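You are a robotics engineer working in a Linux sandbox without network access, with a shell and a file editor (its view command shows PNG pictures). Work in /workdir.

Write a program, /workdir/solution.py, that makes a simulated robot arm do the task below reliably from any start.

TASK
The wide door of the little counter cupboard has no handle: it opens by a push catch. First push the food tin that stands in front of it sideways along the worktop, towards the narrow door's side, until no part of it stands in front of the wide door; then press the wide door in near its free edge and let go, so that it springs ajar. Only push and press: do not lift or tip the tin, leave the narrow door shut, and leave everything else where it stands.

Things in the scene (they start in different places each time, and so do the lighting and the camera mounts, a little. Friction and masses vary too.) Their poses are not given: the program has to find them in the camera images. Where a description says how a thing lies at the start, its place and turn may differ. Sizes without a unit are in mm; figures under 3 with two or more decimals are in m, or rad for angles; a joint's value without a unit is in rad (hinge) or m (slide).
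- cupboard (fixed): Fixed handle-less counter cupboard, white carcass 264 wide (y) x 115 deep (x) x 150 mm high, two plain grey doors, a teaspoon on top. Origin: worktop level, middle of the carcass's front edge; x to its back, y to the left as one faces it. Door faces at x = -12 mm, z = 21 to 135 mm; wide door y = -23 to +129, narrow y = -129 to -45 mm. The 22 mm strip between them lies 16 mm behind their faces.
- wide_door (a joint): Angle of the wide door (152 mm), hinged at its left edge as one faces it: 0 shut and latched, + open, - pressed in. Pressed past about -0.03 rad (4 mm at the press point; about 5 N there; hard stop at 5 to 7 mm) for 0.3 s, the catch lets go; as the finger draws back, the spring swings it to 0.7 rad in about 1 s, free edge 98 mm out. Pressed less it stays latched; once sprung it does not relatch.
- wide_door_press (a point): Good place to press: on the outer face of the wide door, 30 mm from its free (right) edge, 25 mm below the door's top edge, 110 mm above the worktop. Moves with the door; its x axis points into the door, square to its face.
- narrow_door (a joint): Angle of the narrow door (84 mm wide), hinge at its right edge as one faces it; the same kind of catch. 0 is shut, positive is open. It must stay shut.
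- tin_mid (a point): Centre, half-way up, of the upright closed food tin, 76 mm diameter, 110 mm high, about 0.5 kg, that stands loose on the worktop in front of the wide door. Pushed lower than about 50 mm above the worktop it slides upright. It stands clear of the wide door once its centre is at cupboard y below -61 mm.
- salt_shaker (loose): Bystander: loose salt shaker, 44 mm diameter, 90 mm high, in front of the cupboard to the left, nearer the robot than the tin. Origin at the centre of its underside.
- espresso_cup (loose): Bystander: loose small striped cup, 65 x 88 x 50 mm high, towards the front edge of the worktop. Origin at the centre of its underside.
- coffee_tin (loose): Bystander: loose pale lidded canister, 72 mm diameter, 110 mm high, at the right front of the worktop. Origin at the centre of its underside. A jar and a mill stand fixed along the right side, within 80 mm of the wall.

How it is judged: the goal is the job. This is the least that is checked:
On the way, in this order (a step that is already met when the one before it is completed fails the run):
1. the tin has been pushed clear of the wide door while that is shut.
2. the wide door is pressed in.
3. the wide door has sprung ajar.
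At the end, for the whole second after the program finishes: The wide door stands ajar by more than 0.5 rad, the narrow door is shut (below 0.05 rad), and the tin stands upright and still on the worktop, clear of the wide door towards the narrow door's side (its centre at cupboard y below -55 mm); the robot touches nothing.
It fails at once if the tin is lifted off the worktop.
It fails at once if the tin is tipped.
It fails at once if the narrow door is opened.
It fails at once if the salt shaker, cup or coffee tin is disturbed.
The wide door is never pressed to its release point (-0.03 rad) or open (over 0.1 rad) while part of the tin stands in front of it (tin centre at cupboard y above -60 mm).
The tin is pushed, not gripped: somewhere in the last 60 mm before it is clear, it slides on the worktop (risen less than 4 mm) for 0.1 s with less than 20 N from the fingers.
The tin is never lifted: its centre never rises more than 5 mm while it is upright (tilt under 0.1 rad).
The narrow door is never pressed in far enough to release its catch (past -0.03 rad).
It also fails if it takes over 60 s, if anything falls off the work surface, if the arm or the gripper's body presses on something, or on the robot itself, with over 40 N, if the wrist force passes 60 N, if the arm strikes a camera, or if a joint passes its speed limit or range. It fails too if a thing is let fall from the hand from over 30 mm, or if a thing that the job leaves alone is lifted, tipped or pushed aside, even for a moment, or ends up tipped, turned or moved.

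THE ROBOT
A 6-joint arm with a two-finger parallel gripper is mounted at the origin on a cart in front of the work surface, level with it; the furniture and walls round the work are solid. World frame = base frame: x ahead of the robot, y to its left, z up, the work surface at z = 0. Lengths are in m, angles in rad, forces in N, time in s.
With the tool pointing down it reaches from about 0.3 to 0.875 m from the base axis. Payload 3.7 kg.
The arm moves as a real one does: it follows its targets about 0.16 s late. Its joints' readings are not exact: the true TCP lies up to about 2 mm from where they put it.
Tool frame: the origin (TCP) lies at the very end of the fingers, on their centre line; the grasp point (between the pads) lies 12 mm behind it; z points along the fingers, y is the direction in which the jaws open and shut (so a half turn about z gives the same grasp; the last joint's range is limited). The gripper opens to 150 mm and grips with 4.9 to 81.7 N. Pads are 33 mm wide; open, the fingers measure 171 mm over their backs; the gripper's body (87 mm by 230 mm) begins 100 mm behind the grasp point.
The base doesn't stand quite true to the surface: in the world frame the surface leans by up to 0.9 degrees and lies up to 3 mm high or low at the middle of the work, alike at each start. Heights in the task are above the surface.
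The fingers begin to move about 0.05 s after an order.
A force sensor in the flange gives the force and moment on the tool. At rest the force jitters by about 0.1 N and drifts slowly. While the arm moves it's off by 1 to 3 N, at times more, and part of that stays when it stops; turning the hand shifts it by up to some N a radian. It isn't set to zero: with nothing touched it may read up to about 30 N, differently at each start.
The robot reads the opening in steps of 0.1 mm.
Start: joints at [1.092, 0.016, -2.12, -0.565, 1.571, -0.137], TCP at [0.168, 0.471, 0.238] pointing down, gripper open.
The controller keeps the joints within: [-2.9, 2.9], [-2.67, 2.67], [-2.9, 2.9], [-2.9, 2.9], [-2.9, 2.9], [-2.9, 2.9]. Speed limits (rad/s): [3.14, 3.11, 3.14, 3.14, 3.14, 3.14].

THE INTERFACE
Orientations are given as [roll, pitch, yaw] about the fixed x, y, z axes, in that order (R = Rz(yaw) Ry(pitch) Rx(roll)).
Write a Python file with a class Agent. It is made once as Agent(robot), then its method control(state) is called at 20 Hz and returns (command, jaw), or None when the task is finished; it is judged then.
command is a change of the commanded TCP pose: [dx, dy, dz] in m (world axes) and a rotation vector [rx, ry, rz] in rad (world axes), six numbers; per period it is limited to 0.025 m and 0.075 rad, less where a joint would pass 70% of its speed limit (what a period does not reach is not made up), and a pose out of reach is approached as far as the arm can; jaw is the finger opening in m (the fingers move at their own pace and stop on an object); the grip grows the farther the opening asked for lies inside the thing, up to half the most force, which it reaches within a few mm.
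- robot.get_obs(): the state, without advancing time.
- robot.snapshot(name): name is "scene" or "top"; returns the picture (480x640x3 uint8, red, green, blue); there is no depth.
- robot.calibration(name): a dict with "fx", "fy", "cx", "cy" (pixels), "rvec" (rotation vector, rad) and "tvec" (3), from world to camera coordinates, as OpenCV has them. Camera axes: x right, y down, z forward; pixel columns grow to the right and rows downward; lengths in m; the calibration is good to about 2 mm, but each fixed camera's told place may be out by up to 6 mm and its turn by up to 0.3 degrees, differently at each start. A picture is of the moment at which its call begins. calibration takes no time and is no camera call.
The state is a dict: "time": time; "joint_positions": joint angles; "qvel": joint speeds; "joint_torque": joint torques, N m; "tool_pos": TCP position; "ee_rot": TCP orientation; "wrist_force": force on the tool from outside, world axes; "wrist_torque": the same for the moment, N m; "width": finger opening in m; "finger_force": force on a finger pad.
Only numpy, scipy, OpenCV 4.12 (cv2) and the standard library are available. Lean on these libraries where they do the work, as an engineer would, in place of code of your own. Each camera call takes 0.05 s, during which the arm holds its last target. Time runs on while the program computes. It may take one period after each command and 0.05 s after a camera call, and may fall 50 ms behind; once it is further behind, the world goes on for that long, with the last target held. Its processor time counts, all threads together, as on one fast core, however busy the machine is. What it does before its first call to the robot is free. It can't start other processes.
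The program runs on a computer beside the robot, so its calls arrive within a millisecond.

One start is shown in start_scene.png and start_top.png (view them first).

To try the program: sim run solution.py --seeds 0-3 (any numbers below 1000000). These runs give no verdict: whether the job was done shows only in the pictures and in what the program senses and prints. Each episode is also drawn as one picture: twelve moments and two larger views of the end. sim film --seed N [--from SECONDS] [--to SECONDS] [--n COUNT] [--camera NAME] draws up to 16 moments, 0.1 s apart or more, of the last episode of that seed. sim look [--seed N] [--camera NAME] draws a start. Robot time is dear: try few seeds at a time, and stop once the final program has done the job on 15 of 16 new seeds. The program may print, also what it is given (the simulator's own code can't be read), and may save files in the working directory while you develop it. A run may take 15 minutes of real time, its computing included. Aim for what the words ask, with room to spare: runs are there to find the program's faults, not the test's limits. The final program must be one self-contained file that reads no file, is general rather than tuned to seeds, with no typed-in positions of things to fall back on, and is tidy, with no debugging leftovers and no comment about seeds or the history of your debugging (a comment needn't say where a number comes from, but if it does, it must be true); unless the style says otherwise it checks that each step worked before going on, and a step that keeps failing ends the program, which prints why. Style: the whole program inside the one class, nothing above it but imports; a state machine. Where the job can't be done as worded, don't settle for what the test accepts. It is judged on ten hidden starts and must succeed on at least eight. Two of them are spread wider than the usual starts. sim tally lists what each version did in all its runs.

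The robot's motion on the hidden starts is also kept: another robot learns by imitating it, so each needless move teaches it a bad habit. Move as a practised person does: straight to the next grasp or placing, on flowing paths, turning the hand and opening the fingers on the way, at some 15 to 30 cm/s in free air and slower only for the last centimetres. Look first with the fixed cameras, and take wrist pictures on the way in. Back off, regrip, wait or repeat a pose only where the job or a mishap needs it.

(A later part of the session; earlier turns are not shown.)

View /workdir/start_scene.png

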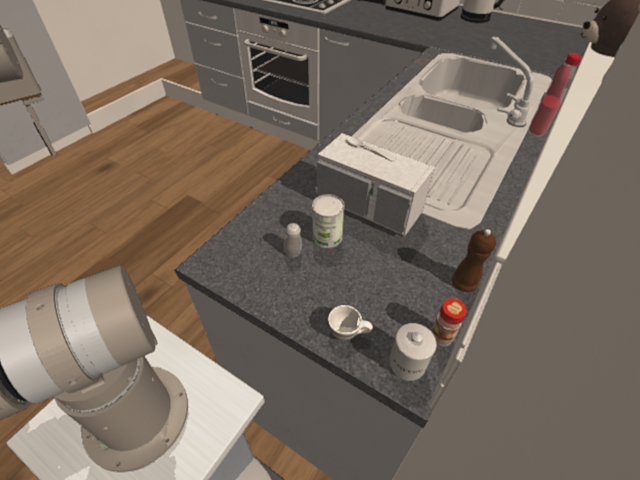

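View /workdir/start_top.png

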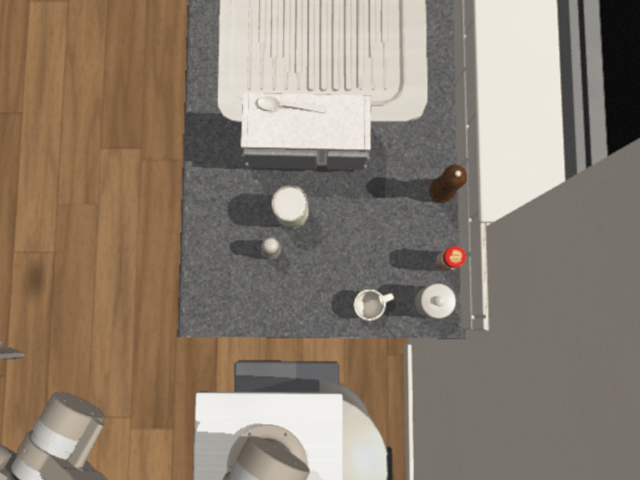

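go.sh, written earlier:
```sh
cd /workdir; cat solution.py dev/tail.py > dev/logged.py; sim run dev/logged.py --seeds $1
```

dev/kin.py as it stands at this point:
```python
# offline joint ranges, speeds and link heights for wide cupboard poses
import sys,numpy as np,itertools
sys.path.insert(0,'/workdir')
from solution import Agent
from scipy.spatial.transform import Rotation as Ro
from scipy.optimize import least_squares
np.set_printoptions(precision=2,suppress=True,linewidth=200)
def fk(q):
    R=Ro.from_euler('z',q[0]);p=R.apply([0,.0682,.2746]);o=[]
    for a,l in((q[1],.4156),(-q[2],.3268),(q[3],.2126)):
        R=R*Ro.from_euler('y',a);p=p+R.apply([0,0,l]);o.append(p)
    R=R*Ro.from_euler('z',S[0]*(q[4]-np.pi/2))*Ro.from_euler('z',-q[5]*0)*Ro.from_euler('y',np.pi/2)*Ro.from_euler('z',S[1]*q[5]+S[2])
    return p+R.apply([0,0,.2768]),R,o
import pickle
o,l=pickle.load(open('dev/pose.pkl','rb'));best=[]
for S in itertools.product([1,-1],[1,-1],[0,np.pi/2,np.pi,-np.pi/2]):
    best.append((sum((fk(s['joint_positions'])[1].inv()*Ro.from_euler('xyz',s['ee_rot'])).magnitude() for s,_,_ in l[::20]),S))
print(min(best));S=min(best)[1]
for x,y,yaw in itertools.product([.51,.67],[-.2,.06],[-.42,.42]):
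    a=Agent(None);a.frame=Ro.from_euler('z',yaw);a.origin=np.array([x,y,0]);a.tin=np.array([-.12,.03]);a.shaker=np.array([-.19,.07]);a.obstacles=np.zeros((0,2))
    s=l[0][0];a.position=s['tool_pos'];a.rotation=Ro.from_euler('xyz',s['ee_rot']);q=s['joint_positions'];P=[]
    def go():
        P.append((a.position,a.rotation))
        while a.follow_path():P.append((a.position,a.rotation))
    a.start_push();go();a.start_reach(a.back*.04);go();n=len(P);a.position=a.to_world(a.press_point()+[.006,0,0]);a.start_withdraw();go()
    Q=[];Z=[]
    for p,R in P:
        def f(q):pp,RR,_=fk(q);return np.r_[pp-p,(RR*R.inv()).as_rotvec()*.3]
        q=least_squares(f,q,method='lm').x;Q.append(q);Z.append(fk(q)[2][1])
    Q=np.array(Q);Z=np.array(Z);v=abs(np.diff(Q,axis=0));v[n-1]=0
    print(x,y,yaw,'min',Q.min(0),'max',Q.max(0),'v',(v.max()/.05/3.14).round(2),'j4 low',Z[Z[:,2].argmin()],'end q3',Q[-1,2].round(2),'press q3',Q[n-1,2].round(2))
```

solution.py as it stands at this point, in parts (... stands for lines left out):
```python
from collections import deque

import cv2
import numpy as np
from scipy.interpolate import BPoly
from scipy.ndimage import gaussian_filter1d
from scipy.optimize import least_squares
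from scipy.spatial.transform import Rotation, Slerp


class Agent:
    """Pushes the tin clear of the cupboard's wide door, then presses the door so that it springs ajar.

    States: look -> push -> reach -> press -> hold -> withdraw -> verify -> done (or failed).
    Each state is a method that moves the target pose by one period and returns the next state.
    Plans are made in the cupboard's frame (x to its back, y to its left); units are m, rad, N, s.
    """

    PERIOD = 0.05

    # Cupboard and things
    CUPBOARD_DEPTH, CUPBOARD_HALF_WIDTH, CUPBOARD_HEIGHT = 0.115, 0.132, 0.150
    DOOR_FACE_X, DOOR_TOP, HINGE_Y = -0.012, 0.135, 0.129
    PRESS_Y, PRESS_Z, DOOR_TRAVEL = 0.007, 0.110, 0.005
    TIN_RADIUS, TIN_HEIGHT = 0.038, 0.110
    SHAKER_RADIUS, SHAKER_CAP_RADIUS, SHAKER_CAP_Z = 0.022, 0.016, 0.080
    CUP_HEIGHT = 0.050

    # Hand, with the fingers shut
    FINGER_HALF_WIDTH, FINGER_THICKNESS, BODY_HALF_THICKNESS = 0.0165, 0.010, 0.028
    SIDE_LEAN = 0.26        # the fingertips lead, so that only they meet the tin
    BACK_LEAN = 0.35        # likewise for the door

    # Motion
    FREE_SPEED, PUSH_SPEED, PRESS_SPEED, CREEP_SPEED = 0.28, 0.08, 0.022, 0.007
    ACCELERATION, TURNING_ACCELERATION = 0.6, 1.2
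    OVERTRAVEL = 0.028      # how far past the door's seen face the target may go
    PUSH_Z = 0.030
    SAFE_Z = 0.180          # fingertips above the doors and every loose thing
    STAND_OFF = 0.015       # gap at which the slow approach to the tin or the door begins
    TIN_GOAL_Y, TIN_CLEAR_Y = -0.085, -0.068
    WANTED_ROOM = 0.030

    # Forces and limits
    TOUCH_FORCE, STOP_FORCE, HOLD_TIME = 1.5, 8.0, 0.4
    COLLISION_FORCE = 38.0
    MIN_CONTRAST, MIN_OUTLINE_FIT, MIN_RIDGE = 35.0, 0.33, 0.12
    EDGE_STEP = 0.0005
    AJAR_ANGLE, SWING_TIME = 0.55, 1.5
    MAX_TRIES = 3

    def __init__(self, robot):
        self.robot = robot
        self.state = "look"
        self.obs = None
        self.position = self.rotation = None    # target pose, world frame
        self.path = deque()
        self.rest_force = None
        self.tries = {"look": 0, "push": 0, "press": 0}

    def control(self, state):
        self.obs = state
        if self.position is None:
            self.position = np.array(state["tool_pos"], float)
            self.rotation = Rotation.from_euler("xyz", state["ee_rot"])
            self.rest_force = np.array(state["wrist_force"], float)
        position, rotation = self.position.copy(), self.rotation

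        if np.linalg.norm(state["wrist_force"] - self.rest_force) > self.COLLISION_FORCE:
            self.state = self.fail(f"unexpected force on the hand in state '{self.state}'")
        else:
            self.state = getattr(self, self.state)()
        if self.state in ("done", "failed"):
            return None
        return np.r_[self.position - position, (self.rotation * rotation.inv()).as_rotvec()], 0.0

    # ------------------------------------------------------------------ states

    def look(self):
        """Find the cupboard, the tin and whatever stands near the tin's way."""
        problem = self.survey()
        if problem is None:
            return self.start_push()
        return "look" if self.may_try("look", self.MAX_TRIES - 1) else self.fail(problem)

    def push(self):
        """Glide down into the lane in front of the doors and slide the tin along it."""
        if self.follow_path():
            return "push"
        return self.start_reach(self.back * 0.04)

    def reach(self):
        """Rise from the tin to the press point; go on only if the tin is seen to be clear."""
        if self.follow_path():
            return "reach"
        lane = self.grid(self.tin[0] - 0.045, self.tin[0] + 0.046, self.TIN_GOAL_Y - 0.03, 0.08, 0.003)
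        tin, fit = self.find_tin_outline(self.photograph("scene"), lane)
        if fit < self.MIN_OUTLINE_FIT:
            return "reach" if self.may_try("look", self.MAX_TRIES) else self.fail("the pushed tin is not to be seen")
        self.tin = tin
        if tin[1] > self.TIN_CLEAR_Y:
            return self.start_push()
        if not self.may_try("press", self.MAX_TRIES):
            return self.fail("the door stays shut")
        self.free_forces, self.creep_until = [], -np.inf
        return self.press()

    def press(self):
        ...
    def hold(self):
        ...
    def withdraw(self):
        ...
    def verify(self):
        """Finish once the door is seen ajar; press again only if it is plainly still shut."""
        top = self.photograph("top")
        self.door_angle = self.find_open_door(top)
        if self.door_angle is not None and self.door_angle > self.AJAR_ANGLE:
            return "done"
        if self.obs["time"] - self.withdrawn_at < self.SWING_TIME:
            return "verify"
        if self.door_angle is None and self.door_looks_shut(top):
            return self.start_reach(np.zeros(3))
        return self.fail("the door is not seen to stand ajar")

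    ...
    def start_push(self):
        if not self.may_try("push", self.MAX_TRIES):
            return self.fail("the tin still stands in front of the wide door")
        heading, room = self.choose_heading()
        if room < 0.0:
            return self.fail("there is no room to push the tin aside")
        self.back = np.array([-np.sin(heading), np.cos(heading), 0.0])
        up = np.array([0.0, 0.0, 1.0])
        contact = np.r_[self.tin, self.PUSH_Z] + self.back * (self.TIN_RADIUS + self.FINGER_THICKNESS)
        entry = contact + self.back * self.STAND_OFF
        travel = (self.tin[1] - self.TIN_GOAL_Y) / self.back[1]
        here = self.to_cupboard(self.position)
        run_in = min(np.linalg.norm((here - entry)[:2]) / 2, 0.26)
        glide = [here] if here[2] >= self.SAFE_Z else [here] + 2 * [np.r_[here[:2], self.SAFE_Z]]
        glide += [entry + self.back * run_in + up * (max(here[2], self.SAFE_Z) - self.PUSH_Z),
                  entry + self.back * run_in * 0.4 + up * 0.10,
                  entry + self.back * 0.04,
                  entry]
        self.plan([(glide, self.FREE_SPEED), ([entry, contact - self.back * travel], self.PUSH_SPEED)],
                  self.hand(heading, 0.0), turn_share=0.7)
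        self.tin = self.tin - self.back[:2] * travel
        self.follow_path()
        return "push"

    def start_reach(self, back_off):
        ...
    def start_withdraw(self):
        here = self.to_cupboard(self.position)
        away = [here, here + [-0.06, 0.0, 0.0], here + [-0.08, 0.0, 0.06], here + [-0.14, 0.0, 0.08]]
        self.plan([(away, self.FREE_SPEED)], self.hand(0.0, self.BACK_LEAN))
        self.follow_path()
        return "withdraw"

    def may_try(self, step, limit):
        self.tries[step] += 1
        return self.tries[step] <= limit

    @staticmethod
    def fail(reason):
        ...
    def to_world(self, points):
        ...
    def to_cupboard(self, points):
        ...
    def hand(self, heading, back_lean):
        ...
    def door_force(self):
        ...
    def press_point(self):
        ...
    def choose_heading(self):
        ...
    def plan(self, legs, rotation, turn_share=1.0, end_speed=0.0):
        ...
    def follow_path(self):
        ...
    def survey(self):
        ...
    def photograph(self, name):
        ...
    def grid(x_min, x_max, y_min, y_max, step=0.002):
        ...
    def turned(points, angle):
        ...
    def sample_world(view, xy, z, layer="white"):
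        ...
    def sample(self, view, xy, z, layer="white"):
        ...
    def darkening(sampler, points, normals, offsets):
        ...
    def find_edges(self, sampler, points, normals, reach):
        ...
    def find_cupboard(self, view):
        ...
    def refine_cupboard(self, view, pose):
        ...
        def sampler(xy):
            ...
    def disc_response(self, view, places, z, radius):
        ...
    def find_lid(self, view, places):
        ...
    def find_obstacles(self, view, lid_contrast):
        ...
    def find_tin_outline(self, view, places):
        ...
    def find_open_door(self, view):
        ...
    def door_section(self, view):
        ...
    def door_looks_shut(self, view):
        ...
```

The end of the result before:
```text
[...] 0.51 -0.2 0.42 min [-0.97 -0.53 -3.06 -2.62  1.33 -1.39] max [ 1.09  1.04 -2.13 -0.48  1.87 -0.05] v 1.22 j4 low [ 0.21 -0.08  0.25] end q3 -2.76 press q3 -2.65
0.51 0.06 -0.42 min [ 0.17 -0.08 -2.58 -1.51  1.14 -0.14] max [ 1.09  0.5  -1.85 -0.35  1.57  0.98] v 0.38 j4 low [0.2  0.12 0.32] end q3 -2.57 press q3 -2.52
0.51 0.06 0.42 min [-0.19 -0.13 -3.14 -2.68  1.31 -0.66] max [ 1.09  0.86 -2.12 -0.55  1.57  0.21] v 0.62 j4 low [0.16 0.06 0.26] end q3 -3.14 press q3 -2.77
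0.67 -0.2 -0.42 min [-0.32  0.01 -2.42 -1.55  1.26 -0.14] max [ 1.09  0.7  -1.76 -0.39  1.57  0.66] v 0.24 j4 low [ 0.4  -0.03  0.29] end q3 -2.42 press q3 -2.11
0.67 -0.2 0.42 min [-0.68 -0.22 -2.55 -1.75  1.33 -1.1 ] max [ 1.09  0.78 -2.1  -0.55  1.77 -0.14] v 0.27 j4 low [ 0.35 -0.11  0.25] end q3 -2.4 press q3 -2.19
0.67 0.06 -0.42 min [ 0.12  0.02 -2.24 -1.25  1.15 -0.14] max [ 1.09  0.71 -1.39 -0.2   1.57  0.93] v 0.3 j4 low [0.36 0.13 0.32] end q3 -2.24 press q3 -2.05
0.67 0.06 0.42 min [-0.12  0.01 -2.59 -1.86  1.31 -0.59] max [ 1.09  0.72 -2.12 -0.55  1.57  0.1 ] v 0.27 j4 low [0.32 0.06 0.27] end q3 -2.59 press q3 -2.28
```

```bash
cd /workdir; python3 - <<'E'
s=open('solution.py').read()
def R(a,b):
    global s
    assert a in s,a
    s=s.replace(a,b)
R("SIDE_LEAN = 0.26 ","SIDE_LEAN = 0.21 ")
R("BACK_LEAN = 0.35 ","BACK_LEAN = 0.24 ")
R("/ 2, 0.26)","/ 2, 0.17)")
R("self.back * run_in * 0.4 + up * 0.10","self.back * run_in * 0.55 + up * 0.09")
R("here + [-0.14, 0.0, 0.08]","here + [-0.13, 0.0, 0.08]")
open('solution.py','w').write(s)
E
sed -i 's/product(\[.51,.67\],\[-.2,.06\],\[-.42,.42\])/product([.52,.55,.67],[-.19,-.07,.06],[-.4,.38])/' dev/kin.py; python3 dev/kin.py; python3 dev/off.py | awk '{print $1,$(NF-4),$(NF-2),$NF}' | paste - - - -
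```

```text
(4.510286336649324e-15, (1, 1, 3.141592653589793))
0.52 -0.19 -0.4 min [-0.45 -0.09 -2.7  -1.68  1.35 -0.14] max [ 1.09  0.58 -2.12 -0.47  1.57  0.63] v 0.37 j4 low [ 0.22 -0.02  0.3 ] end q3 -2.7 press q3 -2.51
0.52 -0.19 0.38 min [-0.81 -0.47 -2.92 -2.27  1.37 -1.2 ] max [ 1.09  0.85 -2.13 -0.49  1.72 -0.06] v 0.74 j4 low [ 0.23 -0.09  0.26] end q3 -2.68 press q3 -2.57
0.52 -0.07 -0.4 min [-0.17 -0.13 -2.66 -1.58  1.29 -0.14] max [ 1.09  0.52 -2.08 -0.46  1.57  0.78] v 0.38 j4 low [0.21 0.04 0.31] end q3 -2.66 press q3 -2.53
0.52 -0.07 0.38 min [-0.53 -0.3  -2.89 -2.21  1.36 -0.92] max [ 1.09  0.81 -2.12 -0.53  1.63  0.05] v 0.73 j4 low [ 0.2  -0.01  0.27] end q3 -2.82 press q3 -2.67
0.52 0.06 -0.4 min [ 0.14 -0.08 -2.57 -1.37  1.26 -0.14] max [ 1.09  0.51 -1.91 -0.42  1.57  0.94] v 0.35 j4 low [0.21 0.1  0.32] end q3 -2.51 press q3 -2.45
0.52 0.06 0.38 min [-0.11 -0.12 -2.85 -2.03  1.36 -0.52] max [ 1.09  0.71 -2.12 -0.55  1.57  0.2 ] v 0.54 j4 low [0.18 0.06 0.28] end q3 -2.85 press q3 -2.66
0.55 -0.19 -0.4 min [-0.42 -0.07 -2.63 -1.58  1.35 -0.14] max [ 1.09  0.58 -2.12 -0.47  1.57  0.62] v 0.33 j4 low [ 0.25 -0.03  0.3 ] end q3 -2.63 press q3 -2.42
0.55 -0.19 0.38 min [-0.76 -0.4  -2.82 -2.07  1.37 -1.14] max [ 1.09  0.75 -2.13 -0.51  1.7  -0.09] v 0.55 j4 low [ 0.25 -0.09  0.26] end q3 -2.61 press q3 -2.48
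0.55 -0.07 -0.4 min [-0.16 -0.04 -2.59 -1.49  1.29 -0.14] max [ 1.09  0.52 -2.03 -0.45  1.57  0.77] v 0.34 j4 low [0.23 0.04 0.31] end q3 -2.59 press q3 -2.44
0.55 -0.07 0.38 min [-0.48 -0.25 -2.78 -2.    1.36 -0.88] max [ 1.09  0.72 -2.12 -0.54  1.62  0.02] v 0.56 j4 low [ 0.22 -0.01  0.27] end q3 -2.75 press q3 -2.58
0.55 0.06 -0.4 min [ 0.13 -0.01 -2.49 -1.31  1.26 -0.14] max [ 1.09  0.54 -1.85 -0.41  1.57  0.93] v 0.34 j4 low [0.24 0.11 0.32] end q3 -2.45 press q3 -2.36
0.55 0.06 0.38 min [-0.1  -0.09 -2.78 -1.89  1.36 -0.51] max [ 1.09  0.67 -2.12 -0.55  1.57  0.17] v 0.46 j4 low [0.21 0.06 0.28] end q3 -2.78 press q3 -2.57
0.67 -0.19 -0.4 min [-0.33 -0.02 -2.31 -1.32  1.33 -0.14] max [ 1.09  0.66 -1.88 -0.47  1.57  0.61] v 0.24 j4 low [ 0.36 -0.05  0.3 ] end q3 -2.31 press q3 -2.05
0.67 -0.19 0.38 min [-0.59 -0.22 -2.49 -1.61  1.37 -0.98] max [ 1.09  0.75 -2.08 -0.55  1.65 -0.14] v 0.26 j4 low [ 0.35 -0.11  0.26] end q3 -2.32 press q3 -2.13
0.67 -0.07 -0.4 min [-0.13  0.01 -2.29 -1.25  1.29 -0.14] max [ 1.09  0.65 -1.76 -0.42  1.57  0.74] v 0.24 j4 low [0.35 0.03 0.31] end q3 -2.29 press q3 -2.07
0.67 -0.07 0.38 min [-0.36 -0.11 -2.44 -1.58  1.36 -0.76] max [ 1.09  0.71 -2.12 -0.55  1.58 -0.05] v 0.28 j4 low [ 0.34 -0.03  0.27] end q3 -2.44 press q3 -2.21
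0.67 0.06 -0.4 min [ 0.1   0.02 -2.17 -1.11  1.26 -0.14] max [ 1.09  0.69 -1.57 -0.33  1.57  0.88] v 0.29 j4 low [0.36 0.11 0.32] end q3 -2.17 press q3 -2.01
0.67 0.06 0.38 min [-0.07 -0.01 -2.46 -1.55  1.36 -0.49] max [ 1.09  0.68 -2.12 -0.55  1.57  0.1 ] v 0.27 j4 low [0.33 0.05 0.28] end q3 -2.46 press q3 -2.2
0 4.6 0.09 0.058	1 4.1 0.072 0.04	2 4.3 0.09 0.061	3 4.1 0.07 0.05
4 4.0 0.077 0.063	5 4.1 0.079 0.054	6 4.6 0.088 0.049	7 4.3 0.075 0.06
8 4.1 0.092 0.044	9 4.4 0.095 0.046	10 4.1 0.083 0.054	11 4.6 0.066 0.061
12 4.0 0.069 0.058	13 4.2 0.072 0.063	14 4.1 0.092 0.043	15 3.8 0.082 0.064
16 3.9 0.087 0.053	17 4.3 0.068 0.051	18 4.1 0.088 0.062	19 4.4 0.076 0.059
20 4.1 0.081 0.046	21 4.7 0.075 0.057	22 4.4 0.089 0.051	23 4.4 0.078 0.055
```

```bash
cd /workdir; python3 - <<'E'
s=open('solution.py').read()
def R(a,b):
    global s
    assert a in s,a
    s=s.replace(a,b)
def rep(a,b,new):
    global s
    i=s.index(a);j=s.index(b,i);s=s[:i]+new+s[j:]
R("turn_share=0.7","turn_share=0.8")
rep("    # Motion\n","    # ------------------------------------------------------------------ states",'''    # Motion
    FREE_SPEED, PUSH_SPEED, PRESS_SPEED, CREEP_SPEED = 0.28, 0.08, 0.022, 0.007
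    ACCELERATION, TURNING_ACCELERATION = 0.6, 1.2
    PUSH_Z = 0.030
    SAFE_Z = 0.180          # fingertips above the doors and every loose thing
    STAND_OFF = 0.015       # gap at which the slow approach to the tin or the door begins
    OVERTRAVEL = 0.028      # how far past the door's seen face the target may go
    WANTED_ROOM = 0.030     # gap sought between the moving tin or fingers and other things
    TIN_GOAL_Y = -0.085
    TOUCH_FORCE, STOP_FORCE, HOLD_TIME = 1.5, 8.0, 0.4

    # Vision
    MIN_CONTRAST = 35.0     # grey levels
    MIN_OUTLINE_FIT = 0.33
    MIN_RIDGE = 0.12        # log brightness ratio
    EDGE_STEP = 0.0005

    # Checks
    TIN_CLEAR_Y = -0.068
    AJAR_ANGLE, SWING_TIME = 0.55, 1.5
    COLLISION_FORCE, MAX_PATH_ERROR = 38.0, 0.025
    MAX_TRIES = 3

    def __init__(self, robot):
        self.robot = robot
        self.state = "look"
        self.tries = Counter()
        self.obs = self.rest_force = None

        self.position = self.rotation = None        # target pose, world frame
        self.path = deque()
        self.recent_targets = deque(maxlen=8)

        self.frame = self.origin = None             # the cupboard's turn and place in the world
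        self.seen_origin = {}                       # its place as each camera has it
        self.tin = self.shaker = self.obstacles = None
        self.shut_door = None
        self.back = None                            # unit vector opposite to the push

        self.free_forces = []
        self.creep_until = self.held_since = self.withdrawn_at = None

    def control(self, state):
        self.obs = state
        if self.position is None:
            self.position = np.array(state["tool_pos"], float)
            self.rotation = Rotation.from_euler("xyz", state["ee_rot"])
            self.rest_force = np.array(state["wrist_force"], float)
        position, rotation = self.position, self.rotation
        self.recent_targets.append(position)

        if np.linalg.norm(state["wrist_force"] - self.rest_force) > self.COLLISION_FORCE:
            self.state = self.fail(f"unexpected force on the hand in state '{self.state}'")
        elif np.linalg.norm(np.array(self.recent_targets) - state["tool_pos"], axis=1).min() > self.MAX_PATH_ERROR:
            self.state = self.fail(f"the arm has left its path in state '{self.state}'")
        else:
            self.state = getattr(self, self.state)()
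        if self.state in ("done", "failed"):
            return None
        return np.r_[self.position - position, (self.rotation * rotation.inv()).as_rotvec()], 0.0

''')
R("from collections import deque","from collections import Counter, deque")
R('''"look" if self.may_try("look", self.MAX_TRIES - 1)''','''"look" if self.may_try("look again")''')
R('''self.may_try("look", self.MAX_TRIES)''','''self.may_try("look for the tin again")''')
R('self.may_try("push", self.MAX_TRIES)','self.may_try("push")');R('self.may_try("press", self.MAX_TRIES)','self.may_try("press")')
R("def may_try(self, step, limit):","def may_try(self, step):");R("<= limit\n","<= self.MAX_TRIES\n")
R('''        self.door_angle = self.find_open_door(top)
        if self.door_angle is not None and self.door_angle > self.AJAR_ANGLE:
''','''        angle = self.find_open_door(top)
        if angle is not None and angle > self.AJAR_ANGLE:
            print(f"Done: the tin is at cupboard y {self.tin[1] * 1000:.0f} mm, the door at {angle:.2f} rad.")
''')
R("if self.door_angle is None and","if angle is None and")
R('''            return "reach" if self.may_try("look for the tin again") else self.fail("the pushed tin is not to be seen")
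''','''            return "reach" if self.may_try("look for tin") else self.fail("the pushed tin is not to be seen")
''')
R("Each state is a method that moves","A push or a press that is seen not to have worked is made again, a few times at most.\n    Each state is a method that moves")
open('solution.py','w').write(s)
E
sh dev/go.sh 23
cat solution.py dev/tail.py > dev/inject.py; cat >> dev/inject.py <<'E'
    def start_push(self):
        self.TIN_GOAL_Y = -0.02 if self.tries["push"]==0 else -0.085
        r = super().start_push(); self.TIN_GOAL_Y=-0.085
        return r
    def press(self):
        if self.tries["press"]==1 and self.to_cupboard(self.position)[0]-self.press_point()[0]>-0.008:
            return self.start_withdraw()
        return super().press()
E
sim run dev/inject.py --seeds 7
```

```text
seed 23: ran (9.95 s, 0.05 s of it while the program computed)
  peaks (forces smoothed over 0.04 s; joint_speed as a share of its limit): {'wrist_N': 13.96, 'joint_speed': 0.34}
  printed:
    0.00 push tcp [-508.5  513.3  237.9] tin [-98.2 -85. ] 
    4.70 reach tcp [-104.1  -29.4   30.4] tin [-98.2 -85. ] 
    5.60 press tcp [-53.6   6.2 104. ] tin [-95.2 -85. ] 
    6.95 hold tcp [-22.4   6.8 106.6] tin [-95.2 -85. ] 
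    7.40 withdraw tcp [-21.9   6.8 106.6] tin [-95.2 -85. ] 
    8.45 verify tcp [-142.2    7.1  184.3] tin [-95.2 -85. ] 
    Done: the tin is at cupboard y -85 mm, the door at 0.73 rad.
    8.50 done tcp [-145.5    7.1  186. ] tin [-95.2 -85. ] 
    /workdir/dev/log/0.48091.pkl
seed 23 drawn, picture: /workdir/pics/film_33_23.png
1 run
seed 7: ran (16.55 s, 0.05 s of it while the program computed)
  peaks (forces smoothed over 0.04 s; joint_speed as a share of its limit): {'wrist_N': 13.88, 'joint_speed': 0.39}
  printed:
    0.00 push tcp [-510.5  413.6  237.9] tin [-116.6  -20. ] 
    3.75 reach tcp [-116.5   35.8   30.6] tin [-116.6  -20. ] 
    4.70 push tcp [-52.8   8.5 105.2] tin [-113.6  -85. ] 
    7.25 reach tcp [-113.4  -29.3   30.6] tin [-113.6  -85. ] 
    8.15 press tcp [-53.4   6.7 105.1] tin [-113.6  -85. ] 
    8.55 withdraw tcp [-38.4   6.8 107.1] tin [-113.6  -85. ] 
    9.60 verify tcp [-156.7    6.4  184.1] tin [-113.6  -85. ] 
    11.15 reach tcp [-165.2    6.7  186.8] tin [-113.6  -85. ] 
    12.20 press tcp [-55.3   7.  108.1] tin [-113.6  -85. ] 
    13.55 hold tcp [-21.6   6.7 106.6] tin [-113.6  -85. ] 
    14.00 withdraw tcp [-21.1   6.8 106.6] tin [-113.6  -85. ] 
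    15.05 verify tcp [-141.4    6.4  184.1] tin [-113.6  -85. ] 
    Done: the tin is at cupboard y -85 mm, the door at 0.68 rad.
    15.10 done tcp [-144.8    6.4  185.8] tin [-113.6  -85. ] 
    /workdir/dev/log/0.48053.pkl
seed 7 drawn, picture: /workdir/pics/film_34_7.png
1 run
```

View /workdir/pics/film_33_23.png

```bash
cd /workdir; cat solution.py; awk 'length>120' solution.py
```

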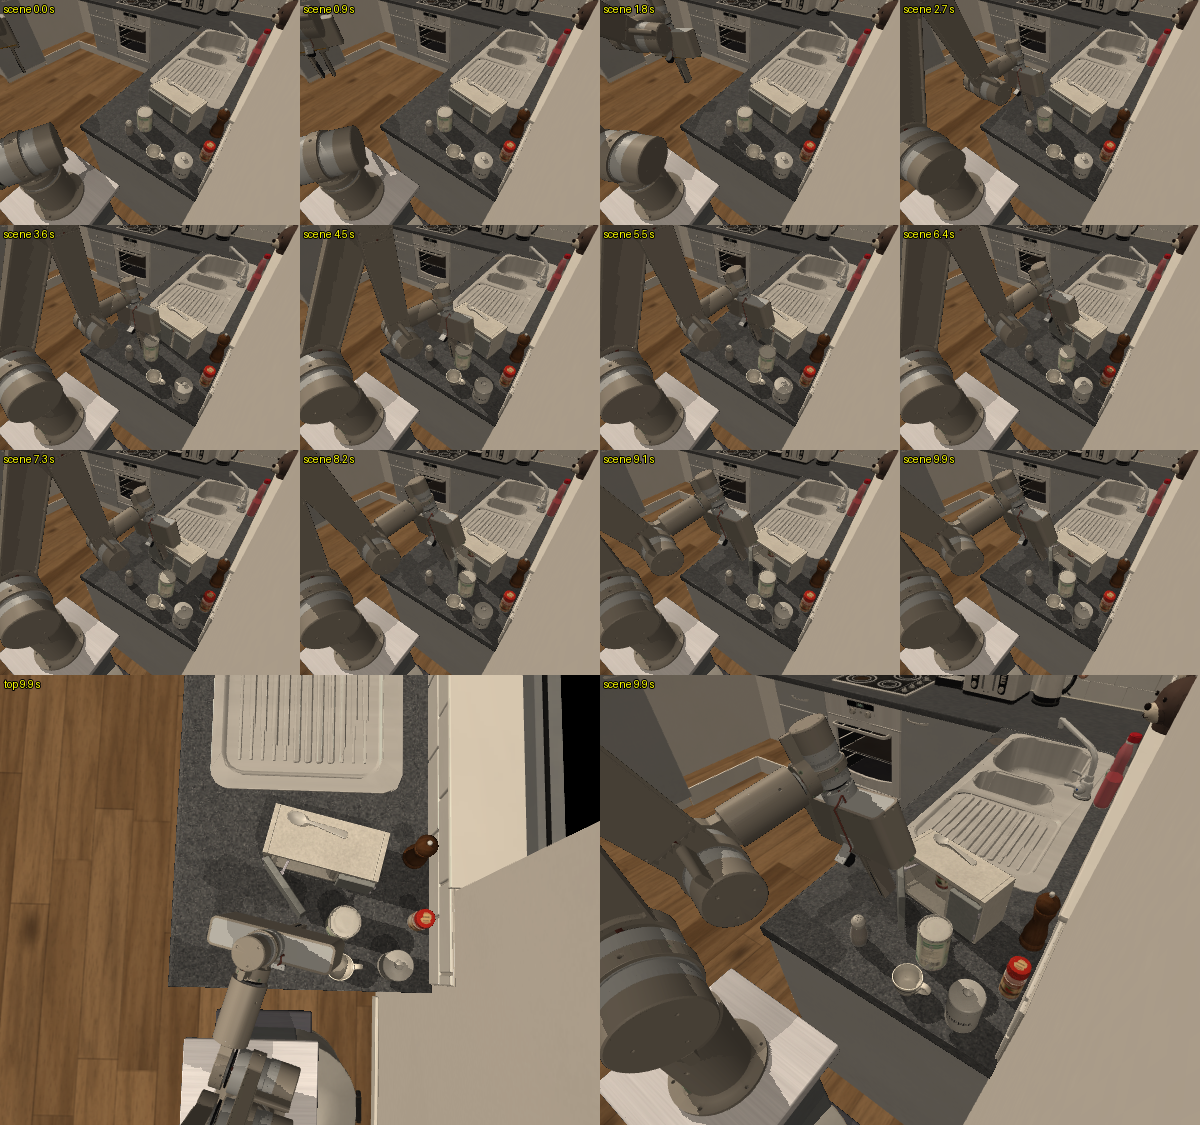

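```text
from collections import Counter, deque

import cv2
import numpy as np
from scipy.interpolate import BPoly
from scipy.ndimage import gaussian_filter1d
from scipy.optimize import least_squares
from scipy.spatial.transform import Rotation, Slerp


class Agent:
    """Pushes the tin clear of the cupboard's wide door, then presses the door so that it springs ajar.

    States: look -> push -> reach -> press -> hold -> withdraw -> verify -> done (or failed).
    A push or a press that is seen not to have worked is made again, a few times at most.
    Each state is a method that moves the target pose by one period and returns the next state.
    Plans are made in the cupboard's frame (x to its back, y to its left); units are m, rad, N, s.
    """

    PERIOD = 0.05

    # Cupboard and things
    CUPBOARD_DEPTH, CUPBOARD_HALF_WIDTH, CUPBOARD_HEIGHT = 0.115, 0.132, 0.150
    DOOR_FACE_X, DOOR_TOP, HINGE_Y = -0.012, 0.135, 0.129
    PRESS_Y, PRESS_Z, DOOR_TRAVEL = 0.007, 0.110, 0.005
    TIN_RADIUS, TIN_HEIGHT = 0.038, 0.110
    SHAKER_RADIUS, SHAKER_CAP_RADIUS, SHAKER_CAP_Z = 0.022, 0.016, 0.080
    CUP_HEIGHT = 0.050

    # Hand, with the fingers shut
    FINGER_HALF_WIDTH, FINGER_THICKNESS, BODY_HALF_THICKNESS = 0.0165, 0.010, 0.028
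    SIDE_LEAN = 0.21        # the fingertips lead, so that only they meet the tin
    BACK_LEAN = 0.24        # likewise for the door

    # Motion
    FREE_SPEED, PUSH_SPEED, PRESS_SPEED, CREEP_SPEED = 0.28, 0.08, 0.022, 0.007
    ACCELERATION, TURNING_ACCELERATION = 0.6, 1.2
    PUSH_Z = 0.030
    SAFE_Z = 0.180          # fingertips above the doors and every loose thing
    STAND_OFF = 0.015       # gap at which the slow approach to the tin or the door begins
    OVERTRAVEL = 0.028      # how far past the door's seen face the target may go
    WANTED_ROOM = 0.030     # gap sought between the moving tin or fingers and other things
    TIN_GOAL_Y = -0.085
    TOUCH_FORCE, STOP_FORCE, HOLD_TIME = 1.5, 8.0, 0.4

    # Vision
    MIN_CONTRAST = 35.0     # grey levels
    MIN_OUTLINE_FIT = 0.33
    MIN_RIDGE = 0.12        # log brightness ratio
    EDGE_STEP = 0.0005

    # Checks
    TIN_CLEAR_Y = -0.068
    AJAR_ANGLE, SWING_TIME = 0.55, 1.5
    COLLISION_FORCE, MAX_PATH_ERROR = 38.0, 0.025
    MAX_TRIES = 3

    def __init__(self, robot):
        self.robot = robot
        self.state = "look"
        self.tries = Counter()
        self.obs = self.rest_force = None

        self.position = self.rotation = None        # target pose, world frame
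        self.path = deque()
        self.recent_targets = deque(maxlen=8)

        self.frame = self.origin = None             # the cupboard's turn and place in the world
        self.seen_origin = {}                       # its place as each camera has it
        self.tin = self.shaker = self.obstacles = None
        self.shut_door = None
        self.back = None                            # unit vector opposite to the push

        self.free_forces = []
        self.creep_until = self.held_since = self.withdrawn_at = None

    def control(self, state):
        self.obs = state
        if self.position is None:
            self.position = np.array(state["tool_pos"], float)
            self.rotation = Rotation.from_euler("xyz", state["ee_rot"])
            self.rest_force = np.array(state["wrist_force"], float)
        position, rotation = self.position, self.rotation
        self.recent_targets.append(position)

        if np.linalg.norm(state["wrist_force"] - self.rest_force) > self.COLLISION_FORCE:
            self.state = self.fail(f"unexpected force on the hand in state '{self.state}'")
        elif np.linalg.norm(np.array(self.recent_targets) - state["tool_pos"], axis=1).min() > self.MAX_PATH_ERROR:
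            self.state = self.fail(f"the arm has left its path in state '{self.state}'")
        else:
            self.state = getattr(self, self.state)()
        if self.state in ("done", "failed"):
            return None
        return np.r_[self.position - position, (self.rotation * rotation.inv()).as_rotvec()], 0.0

    # ------------------------------------------------------------------ states

    def look(self):
        """Find the cupboard, the tin and whatever stands near the tin's way."""
        problem = self.survey()
        if problem is None:
            return self.start_push()
        return "look" if self.may_try("look again") else self.fail(problem)

    def push(self):
        """Glide down into the lane in front of the doors and slide the tin along it."""
        if self.follow_path():
            return "push"
        return self.start_reach(self.back * 0.04)

    def reach(self):
        """Rise from the tin to the press point; go on only if the tin is seen to be clear."""
        if self.follow_path():
            return "reach"
        lane = self.grid(self.tin[0] - 0.045, self.tin[0] + 0.046, self.TIN_GOAL_Y - 0.03, 0.08, 0.003)
        tin, fit = self.find_tin_outline(self.photograph("scene"), lane)
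        if fit < self.MIN_OUTLINE_FIT:
            return "reach" if self.may_try("look for tin") else self.fail("the pushed tin is not to be seen")
        self.tin = tin
        if tin[1] > self.TIN_CLEAR_Y:
            return self.start_push()
        if not self.may_try("press"):
            return self.fail("the door stays shut")
        self.free_forces, self.creep_until = [], -np.inf
        return self.press()

    def press(self):
        """Advance square to the door, slower once it is felt, until it is at its hard stop."""
        force = self.door_force()
        if force > self.STOP_FORCE:
            self.held_since = self.obs["time"]
            return "hold"
        depth = self.to_cupboard(self.position)[0] - self.press_point()[0]
        if depth > self.OVERTRAVEL:
            return self.fail("the door was not met where it was seen")
        if force > self.TOUCH_FORCE:
            self.creep_until = depth + self.DOOR_TRAVEL
        speed = self.CREEP_SPEED if depth < self.creep_until else self.PRESS_SPEED
        self.position = self.position + self.frame.apply([speed * self.PERIOD, 0.0, 0.0])
        return "press"

    def hold(self):
        """Keep the door in for longer than the catch needs."""
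        if self.door_force() < self.STOP_FORCE - 1.0:
            return self.press()
        if self.obs["time"] - self.held_since < self.HOLD_TIME:
            return "hold"
        return self.start_withdraw()

    def withdraw(self):
        """Draw back and up, out of the door's swing and out of the cameras' view of it."""
        if self.follow_path():
            return "withdraw"
        self.withdrawn_at = self.obs["time"]
        return "verify"

    def verify(self):
        """Finish once the door is seen ajar; press again only if it is plainly still shut."""
        top = self.photograph("top")
        angle = self.find_open_door(top)
        if angle is not None and angle > self.AJAR_ANGLE:
            print(f"Done: the tin is at cupboard y {self.tin[1] * 1000:.0f} mm, the door at {angle:.2f} rad.")
            return "done"
        if self.obs["time"] - self.withdrawn_at < self.SWING_TIME:
            return "verify"
        if angle is None and self.door_looks_shut(top):
            return self.start_reach(np.zeros(3))
        return self.fail("the door is not seen to stand ajar")

    # ------------------------------------------------------------------ transitions

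    def start_push(self):
        if not self.may_try("push"):
            return self.fail("the tin still stands in front of the wide door")
        heading, room = self.choose_heading()
        if room < 0.0:
            return self.fail("there is no room to push the tin aside")
        self.back = np.array([-np.sin(heading), np.cos(heading), 0.0])
        up = np.array([0.0, 0.0, 1.0])
        contact = np.r_[self.tin, self.PUSH_Z] + self.back * (self.TIN_RADIUS + self.FINGER_THICKNESS)
        entry = contact + self.back * self.STAND_OFF
        travel = (self.tin[1] - self.TIN_GOAL_Y) / self.back[1]
        here = self.to_cupboard(self.position)
        run_in = min(np.linalg.norm((here - entry)[:2]) / 2, 0.17)
        glide = [here] if here[2] >= self.SAFE_Z else [here] + 2 * [np.r_[here[:2], self.SAFE_Z]]
        glide += [entry + self.back * run_in + up * (max(here[2], self.SAFE_Z) - self.PUSH_Z),
                  entry + self.back * run_in * 0.55 + up * 0.09,
                  entry + self.back * 0.04,
                  entry]
        self.plan([(glide, self.FREE_SPEED), ([entry, contact - self.back * travel], self.PUSH_SPEED)],
                  self.hand(heading, 0.0), turn_share=0.8)
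        self.tin = self.tin - self.back[:2] * travel
        self.follow_path()
        return "push"

    def start_reach(self, back_off):
        here = self.to_cupboard(self.position)
        ready = self.press_point() - [self.STAND_OFF, 0.0, 0.0]
        rise = [here, here + back_off, ready - [0.04, 0.0, 0.0], ready]
        self.plan([(rise, self.FREE_SPEED)], self.hand(0.0, self.BACK_LEAN), end_speed=self.PRESS_SPEED)
        self.follow_path()
        return "reach"

    def start_withdraw(self):
        here = self.to_cupboard(self.position)
        away = [here, here + [-0.06, 0.0, 0.0], here + [-0.08, 0.0, 0.06], here + [-0.13, 0.0, 0.08]]
        self.plan([(away, self.FREE_SPEED)], self.hand(0.0, self.BACK_LEAN))
        self.follow_path()
        return "withdraw"

    def may_try(self, step):
        self.tries[step] += 1
        return self.tries[step] <= self.MAX_TRIES

    @staticmethod
    def fail(reason):
        print(f"Stopped: {reason}.")
        return "failed"

    # ------------------------------------------------------------------ motion

    def to_world(self, points):
        return points @ self.frame.as_matrix().T + self.origin

    def to_cupboard(self, points):
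        return (points - self.origin) @ self.frame.as_matrix()

    def hand(self, heading, back_lean):
        """Fingers down and jaws along the lane; the body leans left, and back from the cupboard."""
        lean = Rotation.from_euler("ZXY", [heading, -self.SIDE_LEAN, -back_lean])
        return self.frame * lean * Rotation.from_euler("x", np.pi)

    def door_force(self):
        """The door's push on the fingers, measured against the first readings of the approach."""
        force = -self.frame.inv().apply(self.obs["wrist_force"])[0]
        if len(self.free_forces) < 5:
            self.free_forces.append(force)
        return force - np.median(self.free_forces)

    def press_point(self):
        """TCP position at which the fingertips' leading edge meets the shut door."""
        edge = (self.frame.inv() * self.hand(0.0, self.BACK_LEAN)).apply([self.FINGER_HALF_WIDTH, 0.0, 0.0])
        return np.array([self.DOOR_FACE_X, self.PRESS_Y, self.PRESS_Z]) - edge

    def choose_heading(self):
        """The push direction nearest to straight sideways that leaves room all round, and its least room."""
        options = []
        for heading in np.linspace(-0.2, 0.2, 21):
            back = np.array([-np.sin(heading), np.cos(heading)])
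            travel = (self.tin[1] - self.TIN_GOAL_Y) / back[1]
            tin_way = self.tin - np.linspace(0.0, travel, 15)[:, None] * back
            finger_way = self.tin + np.linspace(self.TIN_RADIUS, 0.15, 15)[:, None] * back
            to_things = np.linalg.norm(tin_way[:, None] - self.obstacles, axis=2).min(initial=1.0)
            to_shaker = np.linalg.norm(finger_way - self.shaker, axis=1).min()
            room = np.array([to_things - self.TIN_RADIUS,
                             to_shaker - self.SHAKER_RADIUS - self.FINGER_HALF_WIDTH,
                             self.DOOR_FACE_X - tin_way[-1, 0] - self.TIN_RADIUS,
                             self.DOOR_FACE_X - finger_way[-1, 0] - self.BODY_HALF_THICKNESS])
            cost = np.sum(np.maximum(1.0 - room / self.WANTED_ROOM, 0.0) ** 2) + heading ** 2
            options.append((cost, heading, room.min()))
        return min(options)[1:]

    def plan(self, legs, rotation, turn_share=1.0, end_speed=0.0):
        """Queue one pose per period along Bezier legs, each given as (control points, top speed).

        The hand turns to `rotation` over the first `turn_share` of the first leg.
        """
        u = np.linspace(0.0, 1.0, 201)[1:]
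        curves = [BPoly(np.array(controls)[:, None], [0.0, 1.0])(u) for controls, _ in legs]
        points = np.vstack([self.position, self.to_world(np.vstack(curves))])
        steps = np.linalg.norm(np.diff(points, axis=0), axis=1)
        along = np.r_[0.0, np.cumsum(steps)]

        limit = np.r_[0.0, np.repeat([speed for _, speed in legs], len(u))]
        directions = np.diff(points, axis=0) / steps[:, None]
        curvature = np.linalg.norm(np.diff(directions, axis=0), axis=1) / steps[1:]
        limit[1:-1] = np.minimum(limit[1:-1], np.sqrt(self.TURNING_ACCELERATION / (curvature + 1e-6)))
        limit[-1] = end_speed
        reachable = limit ** 2 + 2 * self.ACCELERATION * np.abs(along[:, None] - along)
        speed = np.sqrt(reachable.min(axis=1))
        times = np.r_[0.0, np.cumsum(2 * steps / (speed[1:] + speed[:-1]))]

        ticks = np.linspace(0.0, times[-1], int(np.ceil(times[-1] / self.PERIOD)) + 1)[1:]
        positions = np.column_stack([np.interp(ticks, times, axis) for axis in points.T])
        share = np.minimum(ticks / (turn_share * times[len(u)]), 1.0)
        turn = Slerp([0.0, 1.0], Rotation.concatenate([self.rotation, rotation]))
        self.path = deque(zip(positions, turn(np.clip(share ** 2 * (3 - 2 * share), 0.0, 1.0))))

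    def follow_path(self):
        """Take the next queued pose as the target; False when none is left."""
        if not self.path:
            return False
        self.position, self.rotation = self.path.popleft()
        return True

    # ------------------------------------------------------------------ vision

    def survey(self):
        """Set the cupboard's frame and the things' places in it; returns what is missing, if anything."""
        top, scene = self.photograph("top"), self.photograph("scene")
        pose, contrast = self.find_cupboard(top)
        if contrast < self.MIN_CONTRAST:
            return "the cupboard is not to be seen"
        pose = self.refine_cupboard(top, pose)
        self.frame = Rotation.from_euler("z", pose[2])
        self.origin = np.r_[pose[:2], 0.0]
        self.seen_origin = {"top": self.origin, "scene": self.origin}

        tin, contrast = self.find_lid(top, self.grid(-0.20, -0.05, -0.07, 0.17))
        if contrast < self.MIN_CONTRAST:
            return "no tin is to be seen in front of the wide door"
        self.tin = tin

        places = self.grid(-0.30, -0.10, 0.01, 0.20)
        response = self.disc_response(top, places, self.SHAKER_CAP_Z, self.SHAKER_CAP_RADIUS)
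        response[np.linalg.norm(places - tin, axis=2) < self.TIN_RADIUS + self.SHAKER_RADIUS] = 0.0
        if response.max() < self.MIN_CONTRAST / 2:
            return "the salt shaker is not to be seen"
        self.shaker = places.reshape(-1, 2)[response.argmax()]
        self.obstacles = self.find_obstacles(top, contrast)
        self.shut_door = self.door_section(top)

        # The cameras' mounting errors are independent, so the truth is likeliest half-way between them.
        second, contrast = self.find_lid(scene, tin + self.grid(-0.02, 0.021, -0.02, 0.021))
        if contrast > self.MIN_CONTRAST / 2:
            offset = self.frame.apply(np.r_[second - tin, 0.0])
            self.seen_origin["scene"] = self.origin + offset
            self.origin = self.origin + offset / 2
        return None

    def photograph(self, name):
        colour = self.robot.snapshot(name)
        return dict(self.robot.calibration(name), name=name, colour=colour.astype(np.float32),
                    white=colour.min(axis=2).astype(np.float32))

    @staticmethod
    def grid(x_min, x_max, y_min, y_max, step=0.002):
        return np.stack(np.meshgrid(np.arange(x_min, x_max, step), np.arange(y_min, y_max, step),
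                                    indexing="ij"), axis=-1)

    @staticmethod
    def turned(points, angle):
        c, s = np.cos(angle), np.sin(angle)
        return points @ np.array([[c, s], [-s, c]])

    @staticmethod
    def sample_world(view, xy, z, layer="white"):
        """The picture's values at a 2-D array of world points at height z (one for all, or one per row)."""
        points = np.dstack([xy, np.broadcast_to(np.reshape(z, (-1, 1)), xy.shape[:2])])
        seen = points @ cv2.Rodrigues(np.asarray(view["rvec"], float))[0].T + view["tvec"]
        pixels = seen[..., :2] / seen[..., 2:] * [view["fx"], view["fy"]] + [view["cx"], view["cy"]]
        return cv2.remap(view[layer], pixels.astype(np.float32), None, cv2.INTER_LINEAR,
                         borderMode=cv2.BORDER_REPLICATE)

    def sample(self, view, xy, z, layer="white"):
        """The same for points in the cupboard's frame, placed as this camera sees it."""
        world = self.turned(xy, self.frame.as_rotvec()[2]) + self.seen_origin[view["name"]][:2]
        return self.sample_world(view, world, z, layer)

    @staticmethod
    def darkening(sampler, points, normals, offsets):
        """How steeply the picture darkens along each point's normal, at each of the offsets."""
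        profiles = sampler(points[:, None] + normals[:, None] * offsets[:, None])
        return np.maximum(-gaussian_filter1d(profiles, 2.5, axis=1, order=1), 0.0)

    def find_edges(self, sampler, points, normals, reach):
        """The steepest bright-to-dark step along each normal, and a weight for its strength."""
        offsets = np.arange(-reach, reach, self.EDGE_STEP)
        fall = self.darkening(sampler, points, normals, offsets)
        return points + normals * offsets[fall.argmax(axis=1), None], np.minimum(fall.max(axis=1) / 6, 1.0)

    def find_cupboard(self, view):
        """Rough world (x, y, yaw) of the cupboard, from its white top, and that top's contrast."""
        depth, half = self.CUPBOARD_DEPTH, self.CUPBOARD_HALF_WIDTH
        places = self.grid(0.2, 1.1, -0.5, 0.45, 0.004)
        plan_view = self.sample_world(view, places, self.CUPBOARD_HEIGHT)
        window = self.grid(-0.18, 0.181, -0.18, 0.181, 0.004)
        middle = len(window) // 2
        matches = []
        for yaw in np.arange(-0.8, 0.81, 0.04):
            local = self.turned(window, -yaw)
            outside = np.maximum(np.abs(local[..., 0]) - depth / 2, np.abs(local[..., 1]) - half)
            # The back edge is left out: the pale sink may lie behind it.
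            inner, border = outside < 0, (outside > 0) & (outside < 0.02) & (local[..., 0] < depth / 3)
            template = (inner / inner.sum() - border / border.sum()).astype(np.float32)
            _, score, _, (col, row) = cv2.minMaxLoc(cv2.matchTemplate(plan_view, template, cv2.TM_CCORR))
            front = places[row + middle, col + middle] - self.turned(np.array([depth / 2, 0.0]), yaw)
            matches.append((score, *front, yaw))
        contrast, *pose = max(matches)
        return np.array(pose), contrast

    def refine_cupboard(self, view, pose):
        """Fit the edges of the cupboard's top, and the doors' top edge, to the picture."""
        depth, half, n = self.CUPBOARD_DEPTH, self.CUPBOARD_HALF_WIDTH, 24
        across, deep = np.linspace(-0.9 * half, 0.9 * half, n), np.linspace(0.1 * depth, 0.9 * depth, n)
        lines = [(self.DOOR_FACE_X, across), (0.0, across), (depth, across), (deep, half), (deep, -half)]
        outline = np.vstack([np.column_stack(np.broadcast_arrays(x, y)) for x, y in lines])
        normals = np.repeat([[-1.0, 0.0], [-1.0, 0.0], [1.0, 0.0], [0.0, 1.0], [0.0, -1.0]], n, axis=0)
        heights = np.repeat([self.DOOR_TOP] + [self.CUPBOARD_HEIGHT] * 4, n)

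        def sampler(xy):
            return self.sample_world(view, pose[:2] + self.turned(xy, pose[2]), heights)

        # Either front edge may be the stronger one: slide the model until all three cross edges fit at once.
        shifts = np.arange(-0.030, 0.0301, self.EDGE_STEP)
        door, front, back = self.darkening(sampler, outline, normals, shifts).reshape(5, n, -1).mean(axis=1)[:3]
        shift = shifts[np.argmax(np.sqrt(door[::-1]) + np.sqrt(front[::-1]) + np.sqrt(back))]
        pose = pose + np.r_[self.turned(np.array([shift, 0.0]), pose[2]), 0.0]

        for reach in (0.007, 0.004):
            edges, weight = self.find_edges(sampler, outline, normals, reach)
            edges = pose[:2] + self.turned(edges, pose[2])
            pose = least_squares(
                lambda p: weight * np.sum((self.turned(edges - p[:2], -p[2]) - outline) * normals, axis=1),
                pose, loss="cauchy", f_scale=0.001).x
        return pose

    def disc_response(self, view, places, z, radius):
        """How much brighter than its surround a level disc centred on each of the grid's places is."""
        step, ring = places[1, 0, 0] - places[0, 0, 0], 0.010
        n = int((radius + ring) / step) + 1
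        distance = np.hypot(*np.mgrid[-n:n + 1, -n:n + 1]) * step
        inner, border = distance < radius, (distance > radius) & (distance < radius + ring)
        template = (inner / inner.sum() - border / border.sum()).astype(np.float32)
        rows, cols = places.shape[:2]
        padded = places[0, 0] + np.dstack(np.mgrid[-n:rows + n, -n:cols + n]) * step
        return cv2.matchTemplate(self.sample(view, padded, z), template, cv2.TM_CCORR)

    def find_lid(self, view, places):
        """Centre of the tin's lid, sought among the grid's places, and the lid's contrast."""
        radius = self.TIN_RADIUS - 0.002
        response = self.disc_response(view, places, self.TIN_HEIGHT, radius)
        circle = np.r_[places.reshape(-1, 2)[response.argmax()], radius]
        angles = np.linspace(0.0, 2 * np.pi, 48, endpoint=False)
        normals = np.c_[np.cos(angles), np.sin(angles)]
        edges, weight = self.find_edges(lambda xy: self.sample(view, xy, self.TIN_HEIGHT),
                                        circle[:2] + normals * radius, normals, 0.007)
        circle = least_squares(lambda c: weight * (np.linalg.norm(edges - c[:2], axis=1) - c[2]),
                               circle, loss="cauchy", f_scale=0.001).x
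        return circle[:2], response.max()

    def find_obstacles(self, view, lid_contrast):
        """Points of pale or strongly coloured things on the side to which the tin will go."""
        places = self.grid(-0.23, -0.05, -0.18, self.tin[1], 0.003)
        colour = cv2.GaussianBlur(self.sample(view, places, self.CUP_HEIGHT, "colour"), (3, 3), 0)
        low, high = colour.min(axis=2), colour.max(axis=2)
        thing = (low > np.median(low) + 0.45 * lid_contrast) | (high > 1.8 * low + 10)
        thing &= np.linalg.norm(places - self.tin, axis=2) > self.TIN_RADIUS + 0.018
        thing &= np.linalg.norm(places - self.shaker, axis=2) > self.SHAKER_RADIUS + 0.005
        return places[thing]

    def find_tin_outline(self, view, places):
        """The grid place where the tin's silhouette best fits a slanting view, and the fit (1 is perfect).

        Only brightness ratios across the outline count, so the arm's shadow on the tin does no harm.
        """
        places = places.reshape(-1, 2)
        camera = self.to_cupboard(-cv2.Rodrigues(np.asarray(view["rvec"], float))[0].T @ view["tvec"])
        sight = places.mean(axis=0) - camera[:2]
        n, top = 10, self.TIN_HEIGHT
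        arc, side = np.linspace(-1.4, 1.4, n), np.linspace(0.1 * top, 0.9 * top, n)
        # The lid's far and near edges, the foot's near edge, and the two sides.
        angles = np.r_[arc, arc + np.pi, arc + np.pi, np.repeat([np.pi / 2, -np.pi / 2], n)]
        angles += np.arctan2(sight[1], sight[0])
        heights = np.r_[np.repeat([top, top, 0.0], n), side, side]
        normals = np.c_[np.cos(angles), np.sin(angles)][:, None]
        inside, outside = (np.log1p(self.sample(view, places + normals * radius, heights, "colour").mean(axis=2))
                           for radius in (self.TIN_RADIUS - 0.005, self.TIN_RADIUS + 0.003))
        fit = np.tanh((inside - outside) / 0.3).mean(axis=0)
        return places[fit.argmax()], fit.max()

    def find_open_door(self, view):
        """Angle of the open wide door, whose top edge is a pale strip from the hinge; None if there is none."""
        angles, radii = np.arange(0.25, 0.95, 0.01), np.linspace(0.07, 0.14, 24)
        along = -np.c_[np.sin(angles), np.cos(angles)][:, None]
        across = np.c_[np.cos(angles), -np.sin(angles)][:, None]
        middle = [self.DOOR_FACE_X / 2, self.HINGE_Y] + along * radii[:, None]
        front, strip, behind = (
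            np.mean([np.log1p(self.sample(view, middle + across * (side + spread), self.DOOR_TOP))
                     for spread in (-0.003, 0.0, 0.003)], axis=0) for side in (-0.012, 0.0, 0.012))
        ridge = np.median(strip - np.maximum(front, behind), axis=1)
        return angles[ridge.argmax()] if ridge.max() > self.MIN_RIDGE else None

    def door_section(self, view):
        """Brightness across the place of the shut wide door, averaged along it."""
        return self.sample(view, self.grid(-0.030, 0.0, 0.0, 0.07), self.DOOR_TOP).mean(axis=1)

    def door_looks_shut(self, view):
        return np.corrcoef(self.door_section(view), self.shut_door)[0, 1] > 0.8
```

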